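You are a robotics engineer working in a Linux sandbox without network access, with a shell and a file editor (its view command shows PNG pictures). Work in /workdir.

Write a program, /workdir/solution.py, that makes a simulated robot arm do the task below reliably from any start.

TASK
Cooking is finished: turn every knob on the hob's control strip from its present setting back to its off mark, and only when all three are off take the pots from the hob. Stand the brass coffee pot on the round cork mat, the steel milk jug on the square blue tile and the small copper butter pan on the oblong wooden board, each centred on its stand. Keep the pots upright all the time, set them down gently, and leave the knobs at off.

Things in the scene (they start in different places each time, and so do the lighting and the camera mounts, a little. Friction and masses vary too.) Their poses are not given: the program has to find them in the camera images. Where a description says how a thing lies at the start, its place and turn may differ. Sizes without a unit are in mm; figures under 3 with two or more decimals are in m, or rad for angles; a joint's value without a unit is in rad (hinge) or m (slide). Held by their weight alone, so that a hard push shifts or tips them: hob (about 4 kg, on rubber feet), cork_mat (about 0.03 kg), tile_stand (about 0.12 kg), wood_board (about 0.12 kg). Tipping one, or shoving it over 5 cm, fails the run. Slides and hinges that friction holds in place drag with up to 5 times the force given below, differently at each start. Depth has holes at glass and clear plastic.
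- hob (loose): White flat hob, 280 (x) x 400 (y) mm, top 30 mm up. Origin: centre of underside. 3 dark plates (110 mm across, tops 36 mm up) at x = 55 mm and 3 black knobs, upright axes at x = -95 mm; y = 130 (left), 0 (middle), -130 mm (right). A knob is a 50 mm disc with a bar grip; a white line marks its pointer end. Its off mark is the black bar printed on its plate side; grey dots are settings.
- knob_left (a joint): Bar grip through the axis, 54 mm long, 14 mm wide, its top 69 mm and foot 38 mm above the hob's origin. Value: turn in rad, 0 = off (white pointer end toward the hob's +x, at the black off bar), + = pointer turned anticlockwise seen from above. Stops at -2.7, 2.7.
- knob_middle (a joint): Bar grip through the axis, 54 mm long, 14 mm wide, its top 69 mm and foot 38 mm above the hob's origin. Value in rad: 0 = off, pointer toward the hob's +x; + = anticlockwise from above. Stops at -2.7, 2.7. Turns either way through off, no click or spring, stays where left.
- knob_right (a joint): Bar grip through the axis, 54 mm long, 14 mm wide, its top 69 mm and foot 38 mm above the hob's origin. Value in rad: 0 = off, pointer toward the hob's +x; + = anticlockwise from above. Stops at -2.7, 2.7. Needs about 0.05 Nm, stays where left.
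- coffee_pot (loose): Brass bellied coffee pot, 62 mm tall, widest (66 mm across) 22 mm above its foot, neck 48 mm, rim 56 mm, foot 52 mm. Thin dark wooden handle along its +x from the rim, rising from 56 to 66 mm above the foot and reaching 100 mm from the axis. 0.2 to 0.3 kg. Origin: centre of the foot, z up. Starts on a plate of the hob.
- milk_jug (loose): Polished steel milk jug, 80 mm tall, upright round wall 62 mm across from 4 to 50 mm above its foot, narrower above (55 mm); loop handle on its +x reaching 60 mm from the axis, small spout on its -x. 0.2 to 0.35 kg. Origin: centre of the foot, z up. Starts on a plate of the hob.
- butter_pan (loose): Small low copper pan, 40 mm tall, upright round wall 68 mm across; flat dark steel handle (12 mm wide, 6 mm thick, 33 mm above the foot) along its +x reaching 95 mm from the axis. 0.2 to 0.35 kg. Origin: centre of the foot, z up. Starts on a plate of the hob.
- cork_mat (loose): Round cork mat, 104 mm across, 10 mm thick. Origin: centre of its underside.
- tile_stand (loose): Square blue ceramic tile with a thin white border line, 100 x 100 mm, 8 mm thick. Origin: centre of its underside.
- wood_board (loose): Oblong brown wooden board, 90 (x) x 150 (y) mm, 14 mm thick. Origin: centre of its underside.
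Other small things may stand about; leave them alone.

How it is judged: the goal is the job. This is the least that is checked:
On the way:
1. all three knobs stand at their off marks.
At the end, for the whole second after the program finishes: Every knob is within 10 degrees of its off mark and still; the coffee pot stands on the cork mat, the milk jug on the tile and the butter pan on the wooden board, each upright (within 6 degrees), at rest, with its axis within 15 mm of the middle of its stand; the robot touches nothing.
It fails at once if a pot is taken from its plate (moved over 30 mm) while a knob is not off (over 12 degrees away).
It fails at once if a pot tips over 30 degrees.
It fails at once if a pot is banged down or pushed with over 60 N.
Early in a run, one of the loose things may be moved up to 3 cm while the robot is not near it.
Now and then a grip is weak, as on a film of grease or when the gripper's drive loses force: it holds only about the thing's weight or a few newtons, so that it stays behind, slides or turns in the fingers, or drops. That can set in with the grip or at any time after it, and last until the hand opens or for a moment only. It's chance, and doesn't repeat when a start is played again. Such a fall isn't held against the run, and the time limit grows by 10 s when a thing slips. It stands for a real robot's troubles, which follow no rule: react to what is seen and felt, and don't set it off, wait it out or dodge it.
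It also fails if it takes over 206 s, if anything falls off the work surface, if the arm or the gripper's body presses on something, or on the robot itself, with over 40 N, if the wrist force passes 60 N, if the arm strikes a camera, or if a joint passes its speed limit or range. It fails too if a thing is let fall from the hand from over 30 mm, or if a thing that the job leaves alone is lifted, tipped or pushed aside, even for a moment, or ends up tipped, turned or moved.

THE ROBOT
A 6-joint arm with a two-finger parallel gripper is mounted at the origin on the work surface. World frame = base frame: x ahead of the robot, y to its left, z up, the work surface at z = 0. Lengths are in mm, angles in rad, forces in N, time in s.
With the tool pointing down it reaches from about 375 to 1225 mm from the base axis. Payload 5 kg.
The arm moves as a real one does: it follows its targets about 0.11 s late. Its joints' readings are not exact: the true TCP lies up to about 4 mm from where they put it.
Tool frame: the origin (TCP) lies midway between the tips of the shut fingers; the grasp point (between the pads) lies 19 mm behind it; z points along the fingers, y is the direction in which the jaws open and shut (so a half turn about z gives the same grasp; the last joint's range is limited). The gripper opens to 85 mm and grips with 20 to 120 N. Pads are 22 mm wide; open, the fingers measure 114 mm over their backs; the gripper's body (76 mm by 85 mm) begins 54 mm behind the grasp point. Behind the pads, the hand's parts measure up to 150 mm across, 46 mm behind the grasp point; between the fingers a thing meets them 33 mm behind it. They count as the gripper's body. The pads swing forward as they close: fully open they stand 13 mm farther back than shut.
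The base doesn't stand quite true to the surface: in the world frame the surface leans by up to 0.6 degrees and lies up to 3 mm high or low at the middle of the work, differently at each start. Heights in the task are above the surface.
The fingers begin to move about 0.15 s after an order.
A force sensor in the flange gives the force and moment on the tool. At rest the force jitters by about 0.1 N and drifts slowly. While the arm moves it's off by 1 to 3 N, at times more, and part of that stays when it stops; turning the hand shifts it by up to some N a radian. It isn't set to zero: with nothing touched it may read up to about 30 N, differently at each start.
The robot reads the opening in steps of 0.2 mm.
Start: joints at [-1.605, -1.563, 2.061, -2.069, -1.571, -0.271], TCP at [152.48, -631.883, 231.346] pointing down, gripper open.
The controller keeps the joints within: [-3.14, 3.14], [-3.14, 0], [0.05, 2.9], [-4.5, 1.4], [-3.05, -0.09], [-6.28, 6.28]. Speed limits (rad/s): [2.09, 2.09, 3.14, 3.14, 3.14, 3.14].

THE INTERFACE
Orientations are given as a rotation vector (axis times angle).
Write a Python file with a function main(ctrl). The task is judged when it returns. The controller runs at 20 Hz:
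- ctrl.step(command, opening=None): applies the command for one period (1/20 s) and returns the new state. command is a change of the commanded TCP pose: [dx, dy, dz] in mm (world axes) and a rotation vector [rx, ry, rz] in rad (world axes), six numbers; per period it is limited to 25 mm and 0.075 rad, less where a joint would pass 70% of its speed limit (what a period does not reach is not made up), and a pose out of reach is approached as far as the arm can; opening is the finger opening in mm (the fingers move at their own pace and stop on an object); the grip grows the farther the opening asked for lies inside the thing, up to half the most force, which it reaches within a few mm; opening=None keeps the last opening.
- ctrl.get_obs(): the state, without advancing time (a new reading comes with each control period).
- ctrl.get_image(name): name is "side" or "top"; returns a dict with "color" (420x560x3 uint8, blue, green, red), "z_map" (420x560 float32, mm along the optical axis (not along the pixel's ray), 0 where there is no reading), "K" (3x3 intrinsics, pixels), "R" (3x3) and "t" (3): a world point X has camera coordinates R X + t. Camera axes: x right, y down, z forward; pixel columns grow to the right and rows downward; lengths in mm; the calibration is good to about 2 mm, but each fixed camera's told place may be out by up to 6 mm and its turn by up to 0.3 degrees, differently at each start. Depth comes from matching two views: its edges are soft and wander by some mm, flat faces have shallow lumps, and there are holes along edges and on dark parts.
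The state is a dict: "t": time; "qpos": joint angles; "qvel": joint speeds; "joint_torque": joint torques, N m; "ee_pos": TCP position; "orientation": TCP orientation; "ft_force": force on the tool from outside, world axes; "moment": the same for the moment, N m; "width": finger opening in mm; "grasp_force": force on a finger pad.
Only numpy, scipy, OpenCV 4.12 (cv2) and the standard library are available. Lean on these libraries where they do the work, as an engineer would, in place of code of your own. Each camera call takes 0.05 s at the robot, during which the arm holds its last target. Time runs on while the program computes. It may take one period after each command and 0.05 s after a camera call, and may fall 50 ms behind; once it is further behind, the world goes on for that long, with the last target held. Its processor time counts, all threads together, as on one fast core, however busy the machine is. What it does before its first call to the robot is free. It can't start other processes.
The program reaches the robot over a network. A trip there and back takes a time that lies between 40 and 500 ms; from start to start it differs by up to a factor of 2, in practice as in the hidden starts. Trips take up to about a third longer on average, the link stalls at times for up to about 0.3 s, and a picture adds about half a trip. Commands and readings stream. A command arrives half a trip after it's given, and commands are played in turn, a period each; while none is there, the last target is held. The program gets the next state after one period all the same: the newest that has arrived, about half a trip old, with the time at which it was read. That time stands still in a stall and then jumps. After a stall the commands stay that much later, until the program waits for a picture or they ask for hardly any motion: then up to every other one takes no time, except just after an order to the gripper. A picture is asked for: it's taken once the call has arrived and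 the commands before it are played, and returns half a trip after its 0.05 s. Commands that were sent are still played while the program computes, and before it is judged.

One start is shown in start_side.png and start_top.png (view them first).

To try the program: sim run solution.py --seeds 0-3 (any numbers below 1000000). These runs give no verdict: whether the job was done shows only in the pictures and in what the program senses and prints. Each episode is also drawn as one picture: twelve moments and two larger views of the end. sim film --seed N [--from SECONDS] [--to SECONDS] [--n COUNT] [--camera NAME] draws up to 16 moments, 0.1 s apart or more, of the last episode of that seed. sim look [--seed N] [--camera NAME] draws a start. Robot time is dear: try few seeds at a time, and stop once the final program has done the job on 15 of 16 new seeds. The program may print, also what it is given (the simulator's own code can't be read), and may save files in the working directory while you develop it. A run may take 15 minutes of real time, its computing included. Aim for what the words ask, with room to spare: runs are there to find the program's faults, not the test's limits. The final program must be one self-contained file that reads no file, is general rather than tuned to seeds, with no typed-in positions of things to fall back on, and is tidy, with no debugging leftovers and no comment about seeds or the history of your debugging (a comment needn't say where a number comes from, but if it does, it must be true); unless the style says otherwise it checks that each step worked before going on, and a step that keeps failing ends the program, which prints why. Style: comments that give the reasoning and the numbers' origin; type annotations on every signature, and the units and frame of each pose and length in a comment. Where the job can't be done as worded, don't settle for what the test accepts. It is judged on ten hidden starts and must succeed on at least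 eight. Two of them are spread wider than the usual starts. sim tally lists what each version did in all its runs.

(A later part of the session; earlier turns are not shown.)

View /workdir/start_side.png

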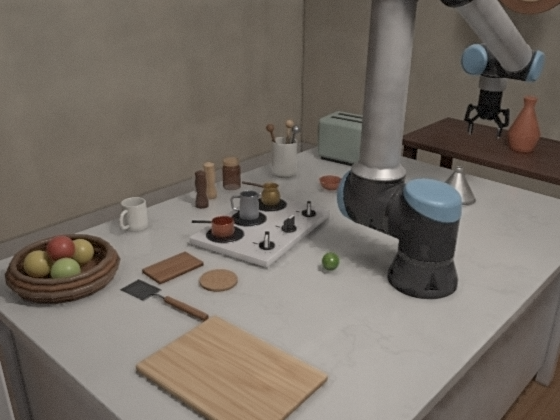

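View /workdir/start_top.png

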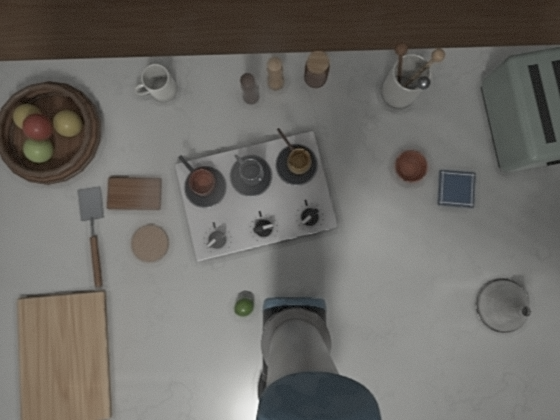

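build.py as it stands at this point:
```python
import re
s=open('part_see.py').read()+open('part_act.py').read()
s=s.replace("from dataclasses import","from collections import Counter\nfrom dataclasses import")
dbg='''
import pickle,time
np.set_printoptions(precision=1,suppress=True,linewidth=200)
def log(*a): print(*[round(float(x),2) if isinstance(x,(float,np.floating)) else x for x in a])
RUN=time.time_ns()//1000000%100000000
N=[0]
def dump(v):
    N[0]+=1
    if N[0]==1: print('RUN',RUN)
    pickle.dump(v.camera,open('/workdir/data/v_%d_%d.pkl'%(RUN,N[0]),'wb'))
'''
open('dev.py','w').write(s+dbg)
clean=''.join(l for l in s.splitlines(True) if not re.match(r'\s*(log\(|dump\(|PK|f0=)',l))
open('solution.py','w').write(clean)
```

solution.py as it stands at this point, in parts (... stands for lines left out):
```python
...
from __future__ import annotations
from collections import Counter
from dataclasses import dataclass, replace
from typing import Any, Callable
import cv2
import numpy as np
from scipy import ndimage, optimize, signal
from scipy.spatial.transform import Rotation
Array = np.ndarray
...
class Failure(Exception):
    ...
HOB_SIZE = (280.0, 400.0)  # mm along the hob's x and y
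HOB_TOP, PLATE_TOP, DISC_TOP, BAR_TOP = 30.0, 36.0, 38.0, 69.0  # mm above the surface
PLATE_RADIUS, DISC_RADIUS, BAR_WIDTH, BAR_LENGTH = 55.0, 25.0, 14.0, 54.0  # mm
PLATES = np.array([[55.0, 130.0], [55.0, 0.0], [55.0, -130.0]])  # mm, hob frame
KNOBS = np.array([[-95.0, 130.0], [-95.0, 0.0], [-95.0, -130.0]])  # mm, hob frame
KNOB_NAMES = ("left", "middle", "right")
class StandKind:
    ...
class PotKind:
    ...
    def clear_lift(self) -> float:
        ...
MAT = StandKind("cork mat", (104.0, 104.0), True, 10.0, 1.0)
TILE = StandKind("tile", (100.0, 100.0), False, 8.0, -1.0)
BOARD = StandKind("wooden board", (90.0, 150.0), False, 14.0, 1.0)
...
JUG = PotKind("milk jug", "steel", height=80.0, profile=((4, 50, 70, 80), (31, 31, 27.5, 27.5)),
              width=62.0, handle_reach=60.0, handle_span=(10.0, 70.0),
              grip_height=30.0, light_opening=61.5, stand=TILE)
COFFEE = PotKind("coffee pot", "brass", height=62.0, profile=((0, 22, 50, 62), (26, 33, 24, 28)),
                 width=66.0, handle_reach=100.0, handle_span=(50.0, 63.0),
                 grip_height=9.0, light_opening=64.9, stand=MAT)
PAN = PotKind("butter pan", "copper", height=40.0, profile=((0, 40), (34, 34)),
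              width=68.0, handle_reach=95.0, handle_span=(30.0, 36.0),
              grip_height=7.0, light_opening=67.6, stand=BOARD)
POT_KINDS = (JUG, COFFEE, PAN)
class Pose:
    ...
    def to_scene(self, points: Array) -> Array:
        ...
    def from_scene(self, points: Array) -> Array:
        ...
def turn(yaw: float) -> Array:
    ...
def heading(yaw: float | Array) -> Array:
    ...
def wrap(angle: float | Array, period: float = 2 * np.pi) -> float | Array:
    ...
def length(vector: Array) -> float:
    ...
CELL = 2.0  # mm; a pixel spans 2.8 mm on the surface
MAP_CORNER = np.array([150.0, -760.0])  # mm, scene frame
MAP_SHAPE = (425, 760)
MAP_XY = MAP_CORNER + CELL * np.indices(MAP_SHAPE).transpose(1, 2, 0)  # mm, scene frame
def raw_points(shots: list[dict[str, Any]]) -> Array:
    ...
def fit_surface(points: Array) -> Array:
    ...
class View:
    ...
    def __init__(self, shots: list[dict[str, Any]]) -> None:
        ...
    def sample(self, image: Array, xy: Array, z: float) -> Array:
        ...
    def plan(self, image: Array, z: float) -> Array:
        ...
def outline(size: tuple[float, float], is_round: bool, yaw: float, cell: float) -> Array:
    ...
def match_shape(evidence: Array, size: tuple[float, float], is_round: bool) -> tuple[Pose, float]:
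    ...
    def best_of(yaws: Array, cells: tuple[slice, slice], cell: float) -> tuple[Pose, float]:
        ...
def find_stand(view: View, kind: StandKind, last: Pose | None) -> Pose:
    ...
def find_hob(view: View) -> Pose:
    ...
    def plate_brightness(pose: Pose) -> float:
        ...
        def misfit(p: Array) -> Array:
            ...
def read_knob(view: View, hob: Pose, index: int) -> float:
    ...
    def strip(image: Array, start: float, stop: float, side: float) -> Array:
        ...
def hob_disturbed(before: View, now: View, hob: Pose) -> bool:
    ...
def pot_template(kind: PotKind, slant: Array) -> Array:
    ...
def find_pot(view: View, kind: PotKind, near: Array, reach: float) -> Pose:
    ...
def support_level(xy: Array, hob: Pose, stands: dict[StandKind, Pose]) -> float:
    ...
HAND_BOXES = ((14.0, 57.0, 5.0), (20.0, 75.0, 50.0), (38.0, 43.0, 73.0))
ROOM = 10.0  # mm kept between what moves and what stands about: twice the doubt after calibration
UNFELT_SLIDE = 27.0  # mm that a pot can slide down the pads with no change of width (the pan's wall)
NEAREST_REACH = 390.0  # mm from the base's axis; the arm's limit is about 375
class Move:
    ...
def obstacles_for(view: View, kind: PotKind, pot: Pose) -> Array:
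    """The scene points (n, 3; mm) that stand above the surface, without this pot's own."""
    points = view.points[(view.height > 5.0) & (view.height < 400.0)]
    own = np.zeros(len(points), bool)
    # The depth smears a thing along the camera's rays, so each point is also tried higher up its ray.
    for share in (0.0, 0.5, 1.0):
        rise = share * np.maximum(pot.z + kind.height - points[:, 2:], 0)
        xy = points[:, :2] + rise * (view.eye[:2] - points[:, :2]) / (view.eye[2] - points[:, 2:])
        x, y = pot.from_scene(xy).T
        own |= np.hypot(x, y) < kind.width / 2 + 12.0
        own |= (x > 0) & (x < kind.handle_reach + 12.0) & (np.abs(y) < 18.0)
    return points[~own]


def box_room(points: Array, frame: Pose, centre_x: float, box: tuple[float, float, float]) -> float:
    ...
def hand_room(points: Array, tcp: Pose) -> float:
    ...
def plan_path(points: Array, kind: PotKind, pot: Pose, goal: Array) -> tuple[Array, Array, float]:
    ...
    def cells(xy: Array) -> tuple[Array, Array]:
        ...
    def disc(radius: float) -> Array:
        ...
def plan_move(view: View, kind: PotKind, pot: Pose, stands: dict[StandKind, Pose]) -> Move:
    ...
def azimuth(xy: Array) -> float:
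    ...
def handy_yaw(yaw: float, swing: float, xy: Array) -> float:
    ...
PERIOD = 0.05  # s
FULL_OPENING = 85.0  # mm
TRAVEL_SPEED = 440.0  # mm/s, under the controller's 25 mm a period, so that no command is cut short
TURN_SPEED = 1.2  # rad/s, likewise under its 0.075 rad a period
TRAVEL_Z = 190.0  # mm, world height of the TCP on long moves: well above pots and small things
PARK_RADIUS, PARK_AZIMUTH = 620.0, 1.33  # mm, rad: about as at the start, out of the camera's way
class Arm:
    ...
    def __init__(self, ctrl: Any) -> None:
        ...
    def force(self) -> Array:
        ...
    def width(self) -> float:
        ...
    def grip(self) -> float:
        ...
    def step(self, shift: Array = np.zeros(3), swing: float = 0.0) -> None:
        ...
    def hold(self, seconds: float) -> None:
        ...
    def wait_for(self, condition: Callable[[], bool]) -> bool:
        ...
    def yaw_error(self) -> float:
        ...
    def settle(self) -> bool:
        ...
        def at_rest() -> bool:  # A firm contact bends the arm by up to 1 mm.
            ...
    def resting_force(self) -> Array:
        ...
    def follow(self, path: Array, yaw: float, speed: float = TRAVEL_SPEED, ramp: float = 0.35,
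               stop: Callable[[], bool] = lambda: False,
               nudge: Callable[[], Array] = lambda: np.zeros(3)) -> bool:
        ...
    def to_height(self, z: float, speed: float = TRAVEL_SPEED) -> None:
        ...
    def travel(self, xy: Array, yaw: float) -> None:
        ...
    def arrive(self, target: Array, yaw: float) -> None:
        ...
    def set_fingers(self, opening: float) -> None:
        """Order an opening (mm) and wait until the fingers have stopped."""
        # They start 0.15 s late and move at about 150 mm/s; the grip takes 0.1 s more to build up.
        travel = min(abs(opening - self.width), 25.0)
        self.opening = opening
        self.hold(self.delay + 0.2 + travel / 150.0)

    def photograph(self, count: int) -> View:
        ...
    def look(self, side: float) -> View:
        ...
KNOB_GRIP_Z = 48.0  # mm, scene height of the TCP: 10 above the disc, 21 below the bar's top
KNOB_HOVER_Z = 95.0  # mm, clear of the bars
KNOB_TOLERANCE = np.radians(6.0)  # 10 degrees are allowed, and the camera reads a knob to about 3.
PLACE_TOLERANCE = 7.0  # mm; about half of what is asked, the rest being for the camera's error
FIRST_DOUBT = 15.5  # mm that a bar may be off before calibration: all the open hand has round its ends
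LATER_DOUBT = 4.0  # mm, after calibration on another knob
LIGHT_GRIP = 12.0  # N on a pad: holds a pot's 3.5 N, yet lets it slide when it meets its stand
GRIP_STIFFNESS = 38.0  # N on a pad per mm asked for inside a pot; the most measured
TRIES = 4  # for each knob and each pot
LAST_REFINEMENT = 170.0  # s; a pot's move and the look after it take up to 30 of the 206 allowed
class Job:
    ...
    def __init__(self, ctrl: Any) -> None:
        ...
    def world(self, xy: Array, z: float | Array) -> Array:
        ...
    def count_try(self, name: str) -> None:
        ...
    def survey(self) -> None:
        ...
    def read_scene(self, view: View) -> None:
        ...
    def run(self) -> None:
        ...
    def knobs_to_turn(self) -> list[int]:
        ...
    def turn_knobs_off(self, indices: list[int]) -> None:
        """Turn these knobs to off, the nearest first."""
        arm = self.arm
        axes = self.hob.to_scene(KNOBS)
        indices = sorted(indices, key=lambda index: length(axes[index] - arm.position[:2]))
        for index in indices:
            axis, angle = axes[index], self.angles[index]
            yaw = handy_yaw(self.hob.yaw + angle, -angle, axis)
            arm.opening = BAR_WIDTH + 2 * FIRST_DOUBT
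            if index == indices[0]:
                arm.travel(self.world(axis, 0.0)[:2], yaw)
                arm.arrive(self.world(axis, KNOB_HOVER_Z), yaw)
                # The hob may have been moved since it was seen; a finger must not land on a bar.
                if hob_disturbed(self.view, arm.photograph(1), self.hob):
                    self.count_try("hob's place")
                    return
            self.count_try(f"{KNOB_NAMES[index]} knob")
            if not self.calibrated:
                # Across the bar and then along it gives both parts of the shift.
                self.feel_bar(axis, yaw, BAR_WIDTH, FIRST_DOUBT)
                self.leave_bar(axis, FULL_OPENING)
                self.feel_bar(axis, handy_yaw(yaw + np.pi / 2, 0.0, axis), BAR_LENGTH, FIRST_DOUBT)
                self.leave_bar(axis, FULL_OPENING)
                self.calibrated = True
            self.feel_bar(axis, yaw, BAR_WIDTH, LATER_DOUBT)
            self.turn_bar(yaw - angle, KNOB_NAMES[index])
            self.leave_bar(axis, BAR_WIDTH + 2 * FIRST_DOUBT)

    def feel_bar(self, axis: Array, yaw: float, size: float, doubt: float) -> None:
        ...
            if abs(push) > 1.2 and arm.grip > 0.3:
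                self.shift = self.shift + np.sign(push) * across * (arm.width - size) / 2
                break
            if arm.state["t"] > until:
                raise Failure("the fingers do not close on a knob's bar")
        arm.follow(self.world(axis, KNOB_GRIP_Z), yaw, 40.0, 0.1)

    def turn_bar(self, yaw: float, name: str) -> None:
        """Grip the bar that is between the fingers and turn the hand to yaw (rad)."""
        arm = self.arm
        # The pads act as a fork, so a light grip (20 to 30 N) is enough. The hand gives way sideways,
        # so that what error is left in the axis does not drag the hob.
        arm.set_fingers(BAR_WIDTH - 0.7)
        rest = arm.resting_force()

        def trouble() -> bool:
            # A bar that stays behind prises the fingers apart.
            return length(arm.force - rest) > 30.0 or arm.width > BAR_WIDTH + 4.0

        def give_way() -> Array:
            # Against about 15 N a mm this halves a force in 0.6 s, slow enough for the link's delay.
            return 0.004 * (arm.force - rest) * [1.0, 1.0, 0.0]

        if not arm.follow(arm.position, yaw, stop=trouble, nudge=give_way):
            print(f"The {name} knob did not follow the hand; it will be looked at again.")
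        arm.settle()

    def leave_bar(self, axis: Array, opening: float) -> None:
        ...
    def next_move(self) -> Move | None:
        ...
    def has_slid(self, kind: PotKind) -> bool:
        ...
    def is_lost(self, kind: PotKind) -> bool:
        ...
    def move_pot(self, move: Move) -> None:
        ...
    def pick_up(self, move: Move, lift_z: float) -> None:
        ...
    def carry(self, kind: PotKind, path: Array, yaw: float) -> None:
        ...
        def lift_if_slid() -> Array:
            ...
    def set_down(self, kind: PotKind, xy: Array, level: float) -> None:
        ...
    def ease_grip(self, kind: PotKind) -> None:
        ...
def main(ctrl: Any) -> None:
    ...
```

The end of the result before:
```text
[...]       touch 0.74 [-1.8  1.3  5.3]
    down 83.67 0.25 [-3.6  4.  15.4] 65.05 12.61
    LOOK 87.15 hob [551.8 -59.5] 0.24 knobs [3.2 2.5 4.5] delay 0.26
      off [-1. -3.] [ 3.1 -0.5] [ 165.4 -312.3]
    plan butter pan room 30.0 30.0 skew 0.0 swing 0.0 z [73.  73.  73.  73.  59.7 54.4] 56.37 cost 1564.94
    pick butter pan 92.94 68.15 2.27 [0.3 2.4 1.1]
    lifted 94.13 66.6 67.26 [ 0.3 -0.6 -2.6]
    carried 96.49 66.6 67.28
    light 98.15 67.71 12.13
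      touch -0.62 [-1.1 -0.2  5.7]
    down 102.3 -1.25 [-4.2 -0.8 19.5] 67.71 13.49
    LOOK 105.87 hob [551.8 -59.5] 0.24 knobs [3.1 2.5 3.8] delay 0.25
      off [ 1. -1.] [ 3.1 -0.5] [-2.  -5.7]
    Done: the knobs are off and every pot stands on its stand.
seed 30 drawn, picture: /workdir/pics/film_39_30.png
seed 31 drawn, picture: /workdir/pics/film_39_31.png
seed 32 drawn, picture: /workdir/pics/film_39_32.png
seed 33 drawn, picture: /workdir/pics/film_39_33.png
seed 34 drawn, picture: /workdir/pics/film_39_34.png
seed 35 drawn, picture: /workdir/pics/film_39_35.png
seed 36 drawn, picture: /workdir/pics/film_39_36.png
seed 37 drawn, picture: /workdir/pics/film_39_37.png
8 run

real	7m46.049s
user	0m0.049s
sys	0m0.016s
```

```bash
cd /workdir; python3 - <<'E'
s=open('part_act.py').read()
s=s.replace('''    points = view.points[(view.height > 5.0) & (view.height < 400.0)]
''','''    # The parked arm is no obstacle: it is whatever hangs together with something over 400 mm high.
    blobs = ndimage.label(ndimage.maximum_filter(view.filled_height, 9) > 150.0)[0]
    robot = np.isin(blobs, np.unique(blobs[view.filled_height > 400.0]))
    points = view.points[(view.height > 5.0) & ~robot]
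''').replace("without this pot's own.","without the arm's and this pot's.")
a=s.index("            if not self.calibrated:\n                # Across");b=s.index("    def turn_bar")
s=s[:a]+'''            if self.calibrated:
                self.straddle_bar(axis, yaw, BAR_WIDTH)
                arm.set_fingers(BAR_WIDTH + 2 * LATER_DOUBT)
                self.feel_bar(axis, BAR_WIDTH)
            else:
                # Across the bar and then along it gives both parts of the shift.
                for jaws_yaw, size in ((yaw, BAR_WIDTH), (handy_yaw(yaw + np.pi / 2, 0.0, axis), BAR_LENGTH)):
                    self.straddle_bar(axis, jaws_yaw, size)
                    self.feel_bar(axis, size)
                    self.leave_bar(axis, FULL_OPENING)
                self.calibrated = True
                self.straddle_bar(axis, yaw, BAR_WIDTH)
            self.turn_bar(yaw - angle, KNOB_NAMES[index])
            self.leave_bar(axis, BAR_WIDTH + 2 * FIRST_DOUBT)
            shifts.append(self.shift)
        self.shift = np.mean(shifts, axis=0)  # It differs by a mm or so from knob to knob.

    def straddle_bar(self, axis: Array, yaw: float, size: float) -> None:
        """Lower the open fingers at yaw (rad) round size mm of a bar, at the scene point axis (mm)."""
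        self.arm.opening = size + 2 * FIRST_DOUBT
        self.arm.arrive(self.world(axis, KNOB_HOVER_Z), yaw)
        self.arm.to_height(self.world(axis, KNOB_GRIP_Z)[2], 120.0)
        self.arm.settle()

    def feel_bar(self, axis: Array, size: float) -> None:
        """Centre the fingers on the size mm of bar between them, and so correct the shift.

        They close until one touches: the gap left is twice the error, and the force tells on which
        side. A single finger gives about 10 N a mm, far softer than the fingertips do downward.
        """
        arm = self.arm
        rest, across = arm.resting_force(), heading(arm.yaw + np.pi / 2)
        until = arm.state["t"] + 20.0
        while arm.width > size + 0.5:
            # Never more than 2.5 mm ahead of the reading, so that a slow link cannot raise the force.
            arm.opening = min(arm.opening, max(arm.opening - 0.35, arm.width - 2.5))
            arm.step()
            push = (arm.force - rest)[:2] @ across
            if abs(push) > 1.2 and arm.grip > 0.3:  # N; the force at rest jitters by 0.1.
                self.shift = self.shift + np.sign(push) * across * (arm.width - size) / 2
                break
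            if arm.state["t"] > until:
                raise Failure("the fingers do not close on a knob's bar")
        log('feel',arm.state['t'],size,arm.width,arm.force-rest,self.shift)
        arm.follow(self.world(axis, KNOB_GRIP_Z), arm.yaw, 40.0, 0.1)

'''+s[b:]
s=s.replace("        for index in indices:\n","        shifts = []\n        for index in indices:\n")
s=s.replace('''        travel = min(abs(opening - self.width), 25.0)
        self.opening = opening
        self.hold(self.delay + 0.2 + travel / 150.0)
''','''        travel = abs(opening - self.width)
        self.opening = opening
        self.hold(self.delay + 0.25 + travel / 150.0)
''').replace("so a light grip (20 to 30 N)","so a light grip (15 to 30 N)")
open('part_act.py','w').write(s)
E
python3 build.py; cat dev.py > inj.py; cat >> inj.py <<'E'

# test harness: first grip of the jug and of the coffee pot is too high, as if the pot had slid
_pick=Job.pick_up;_slid=Job.has_slid;SEEN=set();MUTE=[0]
def pick(self,move,z):
    k=move.kind.name
    if k in SEEN or k=='butter pan': return _pick(self,move,z)
    SEEN.add(k);up=26 if k=='milk jug' else 28
    _pick(self,replace(move,pot=Pose(move.pot.xy,move.pot.yaw,move.pot.z+up)),z)
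    MUTE[0]=int((len(SEEN)+int(self.hob.yaw>0))%2);log('INJECT',k,'carry' if MUTE[0] else 'lift')
def slid(self,k):
    if MUTE[0]: MUTE[0]=0;return False
    return _slid(self,k)
Job.pick_up=pick;Job.has_slid=slid
E
sim run inj.py --seeds 33,35,36 > r4.txt; grep -vE "^ *(stand|pot|grip|disturbed) " r4.txt
```

```text
seed 33: stopped at 83.90 s: the force at the wrist passed 60 N (83.9 s, 1.21 s of it while the program computed)
  peaks (forces smoothed over 0.04 s; joint_speed as a share of its limit): {'wrist_N': 62.43, 'joint_speed': 0.43}
  printed:
    RUN 22946162
    LOOK 0.99 hob [599.1 -62.8] -0.27 knobs [  97.7 -100.   108.7] delay 0.33
    feel 12.14 14.0 16.65 [ 1.8  0.  -0.6] [1.3 0.1]
    feel 21.08 54.0 60.61 [-0.6 -1.6  1.5] [ 1.5 -3.2]
    turned 28.79 [3.6850884904232597, 13.764] [-1.4 -0.5 -1.7] 13.76 16.79
    feel 35.69 14.0 14.43 [ 1.2 -0.5 -0.4] [ 1.7 -3.3]
    turned 38.83 [4.776180341159887, 13.32] [ 2.4  1.7 -2.1] 13.32 27.82
    feel 45.69 14.0 14.43 [0.  0.1 0.9] [ 1.7 -3.3]
    turned 48.74 [15.02755709064502, 13.542] [-3.4 11.3  3.6] 13.32 27.93
    LOOK 53.16 hob [598.9 -62.8] -0.27 knobs [-0.6  0.8  0.9] delay 0.41
      off [190.1 230.5] [ 168.1 -393.5] [ 240.1 -335.5]
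    plan milk jug room 30.0 30.0 skew 0.0 swing 0.0 z [90.  90.  90.  85.1 59.9 66.6] 65.61 cost 1587.63
    plan coffee pot room 30.0 30.0 skew 0.0 swing 0.0 z [93.  93.  64.5 57.  62.2 70.4] 71.0 cost 1731.45
    plan butter pan room 15.13 30.0 skew 0.0 swing 0.0 z [113.5  86.8  96.   95.2  74.6  54.3] 56.13 cost 2063.39
    pick milk jug 59.48 62.83 0.0 [-0.1 -0.2 -0.4]
    lifted 60.6 53.28 63.26 [-0.4 -0.2 -3.2]
    INJECT milk jug carry
    carried 62.79 53.28 63.33
      ease 54.17 24.77
    light 65.13 54.39 14.33
      touch 25.37 [ 0.1  3.7 15.4]
    down 67.55 21.5 [-2.6  8.1 42.1] 54.61 18.37
    LOOK 71.3 hob [599.  -62.9] -0.27 knobs [-0.6  1.1  0.6] delay 0.35
      off [-2.5 -0.2] [ 166.1 -393.5] [ 240.1 -335.5]
    plan coffee pot room 30.0 30.0 skew 0.0 swing 0.0 z [93.  93.  93.  62.3 62.1 71.1] 71.19 cost 1736.86
    plan butter pan room 30.0 30.0 skew 0.0 swing 0.0 z [83.2 84.4 87.6 85.6 67.6 54.6] 56.37 cost 1842.36
    pick coffee pot 77.37 66.16 0.0 [-0.5  0.5 -0.4]
    lifted 78.49 50.62 58.11 [ 0.2 -0.6 -2.5]
    INJECT coffee pot lift
    The coffee pot slipped as it was lifted; it will be gripped afresh.
      ease 51.5 34.1
      ease 52.17 23.87
      ease 52.39 18.79
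    light 81.69 52.61 16.13
      touch 28.78 [-3.1 -0.6 10.9]
seed 35: stopped at 60.28 s: the force at the wrist passed 60 N (60.28 s, 0.88 s of it while the program computed)
  peaks (forces smoothed over 0.04 s; joint_speed as a share of its limit): {'wrist_N': 60.57, 'joint_speed': 0.45}
  printed:
    RUN 22946106
    LOOK 0.75 hob [529.6 102.7] 0.34 knobs [  48.8 -132.7   83.6] delay 0.25
    feel 11.62 14.0 15.54 [ 1.1  0.7 -0.6] [0.8 0.2]
    feel 20.19 54.0 60.38 [-0.5 -2.   1.5] [ 1.5 -2.9]
    turned 27.22 [2.792679290390179, 13.764] [ 1.1 -1.2 -0.2] 13.76 16.94
    feel 34.15 14.0 13.99 [ 1.9 -1.  -1.6] [ 1.5 -2.9]
    turned 37.56 [10.782943290502072, 13.32] [1.2 5.5 1.7] 13.32 27.34
    feel 43.1 14.0 14.65 [ 2.7 -1.3 -1.6] [ 1.8 -3.1]
    turned 45.41 [14.20272503779083, 13.32] [-6.6  7.5  7.7] 13.32 28.08
    LOOK 49.0 hob [529.5 102.7] 0.34 knobs [-1.  -0.8 -0.1] delay 0.28
      off [ 21.5 687. ] [ 225.5 -307. ] [ 111.5 -459. ]
    plan milk jug room 30.0 30.0 skew 0.0 swing 0.0 z [ 90.  104.   88.5  87.7  54.   54. ] 66.54 cost 2318.6
    plan coffee pot room 24.25 30.0 skew 0.0 swing 0.0 z [93.  93.  99.3 92.6 92.6 70.1] 71.43 cost 1962.06
    plan butter pan room 30.0 30.0 skew 0.0 swing 0.0 z [ 82.8  86.1 104.1 107.9 112.6 111.8] 55.5 cost 2301.8
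    pick coffee pot 54.6 64.6 0.0 [ 0.9 -0.  -0.8]
    lifted 55.64 50.39 59.53 [ 0.6 -0.  -3.3]
    INJECT coffee pot lift
    The coffee pot slipped as it was lifted; it will be gripped afresh.
      ease 51.28 26.99
      ease 51.73 18.39
    light 58.19 51.73 15.81
seed 36: stopped at 105.41 s: the force at the wrist passed 60 N (105.41 s, 1.68 s of it while the program computed)
  peaks (forces smoothed over 0.04 s; joint_speed as a share of its limit): {'wrist_N': 61.21, 'joint_speed': 0.43}
  printed:
    RUN 22946084
    LOOK 0.96 hob [584.8 -69.8] 0.17 knobs [ 99.3 -80.6  83. ] delay 0.32
    feel 11.77 14.0 21.98 [ 1.6  0.2 -0.1] [4.  0.2]
    feel 22.06 54.0 55.06 [-0.3  1.8  1.8] [4.  0.7]
    turned 29.43 [14.993956933883249, 13.764] [ 7.  -7.6 -9.7] 13.76 20.92
    feel 36.12 14.0 14.43 [-1.4  0.3  2.3] [3.8 0.6]
    turned 38.95 [5.505262567915549, 13.542] [ 1.3 -0.9 -1.7] 13.54 32.33
    feel 45.52 14.0 16.43 [ 1.8  1.  -0.6] [4.9 1. ]
    turned 48.67 [6.050410953988451, 13.764] [ 1.7 -2.4 -0.8] 13.76 25.19
    LOOK 53.19 hob [585.3 -69.8] 0.17 knobs [ 2.5 -0.3  1.8] delay 0.39
      off [213.  285.5] [ 239.  -342.5] [ 179.  -448.5]
    plan milk jug room 30.0 30.0 skew 0.0 swing 0.0 z [90.  90.  89.  89.7 85.5 64. ] 67.84 cost 1753.95
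    plan coffee pot room 20.31 30.0 skew 0.0 swing 0.0 z [93.  93.  91.3 57.  57.  62.1] 73.03 cost 1804.11
    plan butter pan room 30.0 30.0 skew 0.0 swing 0.0 z [ 97.5 124.3 131.9 113.9  85.2  65.2] 55.91 cost 2343.5
    pick milk jug 59.22 63.05 0.0 [-0.   0.2  0.2]
    lifted 60.38 53.28 63.36 [ 0.2 -0.  -3.7]
    INJECT milk jug lift
    The milk jug slipped as it was lifted; it will be gripped afresh.
      ease 54.17 26.61
    light 62.48 54.61 13.98
      touch 25.97 [-5.6  0.8 15.5]
    down 64.97 20.0 [-4.1  6.  37. ] 54.61 18.1
    LOOK 69.68 hob [585.5 -69.7] 0.17 knobs [2.4 0.  2.5] delay 0.36
      off [213.  283.5] [ 239.  -342.5] [ 179.  -448.5]
    plan milk jug room 30.0 21.14 skew 0.0 swing 0.17 z [90.  90.  89.5 89.5 66.3 66.5] 68.04 cost 1752.22
    plan coffee pot room 20.13 30.0 skew 0.0 swing 0.0 z [93.  93.  93.  57.  71.1 64.1] 71.11 cost 1791.04
    plan butter pan room 30.0 30.0 skew 0.0 swing 0.0 z [ 92.6 123.2 130.8 112.8  90.6  65.7] 55.42 cost 2333.11
    pick milk jug 75.59 63.27 0.0 [-0.3 -0.6 -0.2]
    lifted 77.0 60.16 65.24 [-0.9 -0.7 -3.9]
    carried 79.76 60.16 65.28
    light 81.87 61.49 11.77
      touch -1.27 [-0.5  1.1  5.4]
    down 86.53 -2.25 [-2.3  3.5 22.9] 61.49 13.19
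    LOOK 90.47 hob [585.4 -69.7] 0.17 knobs [ 2.8 -0.   2.1] delay 0.39
      off [ 2.3 -0.9] [ 239.  -342.5] [ 181.  -448.5]
    plan coffee pot room 30.0 30.0 skew 0.0 swing 0.0 z [93.  93.  57.  57.  62.9 69.9] 72.19 cost 1798.29
    plan butter pan room 30.0 30.0 skew 0.0 swing 0.0 z [73.  73.  73.  96.9 96.7 68. ] 55.22 cost 1977.22
    pick coffee pot 96.67 69.49 0.0 [-0.4 -0.4 -0.8]
    lifted 97.97 49.95 62.52 [-0.2 -0.7 -3.6]
    INJECT coffee pot carry
    carried 100.91 49.95 62.52
      ease 50.84 29.67
    light 103.4 51.28 16.76
      touch 33.19 [-6.1 -2.9 26.4]
seed 33 drawn, picture: /workdir/pics/film_42_33.png
seed 35 drawn, picture: /workdir/pics/film_42_35.png
seed 36 drawn, picture: /workdir/pics/film_42_36.png
3 run
```

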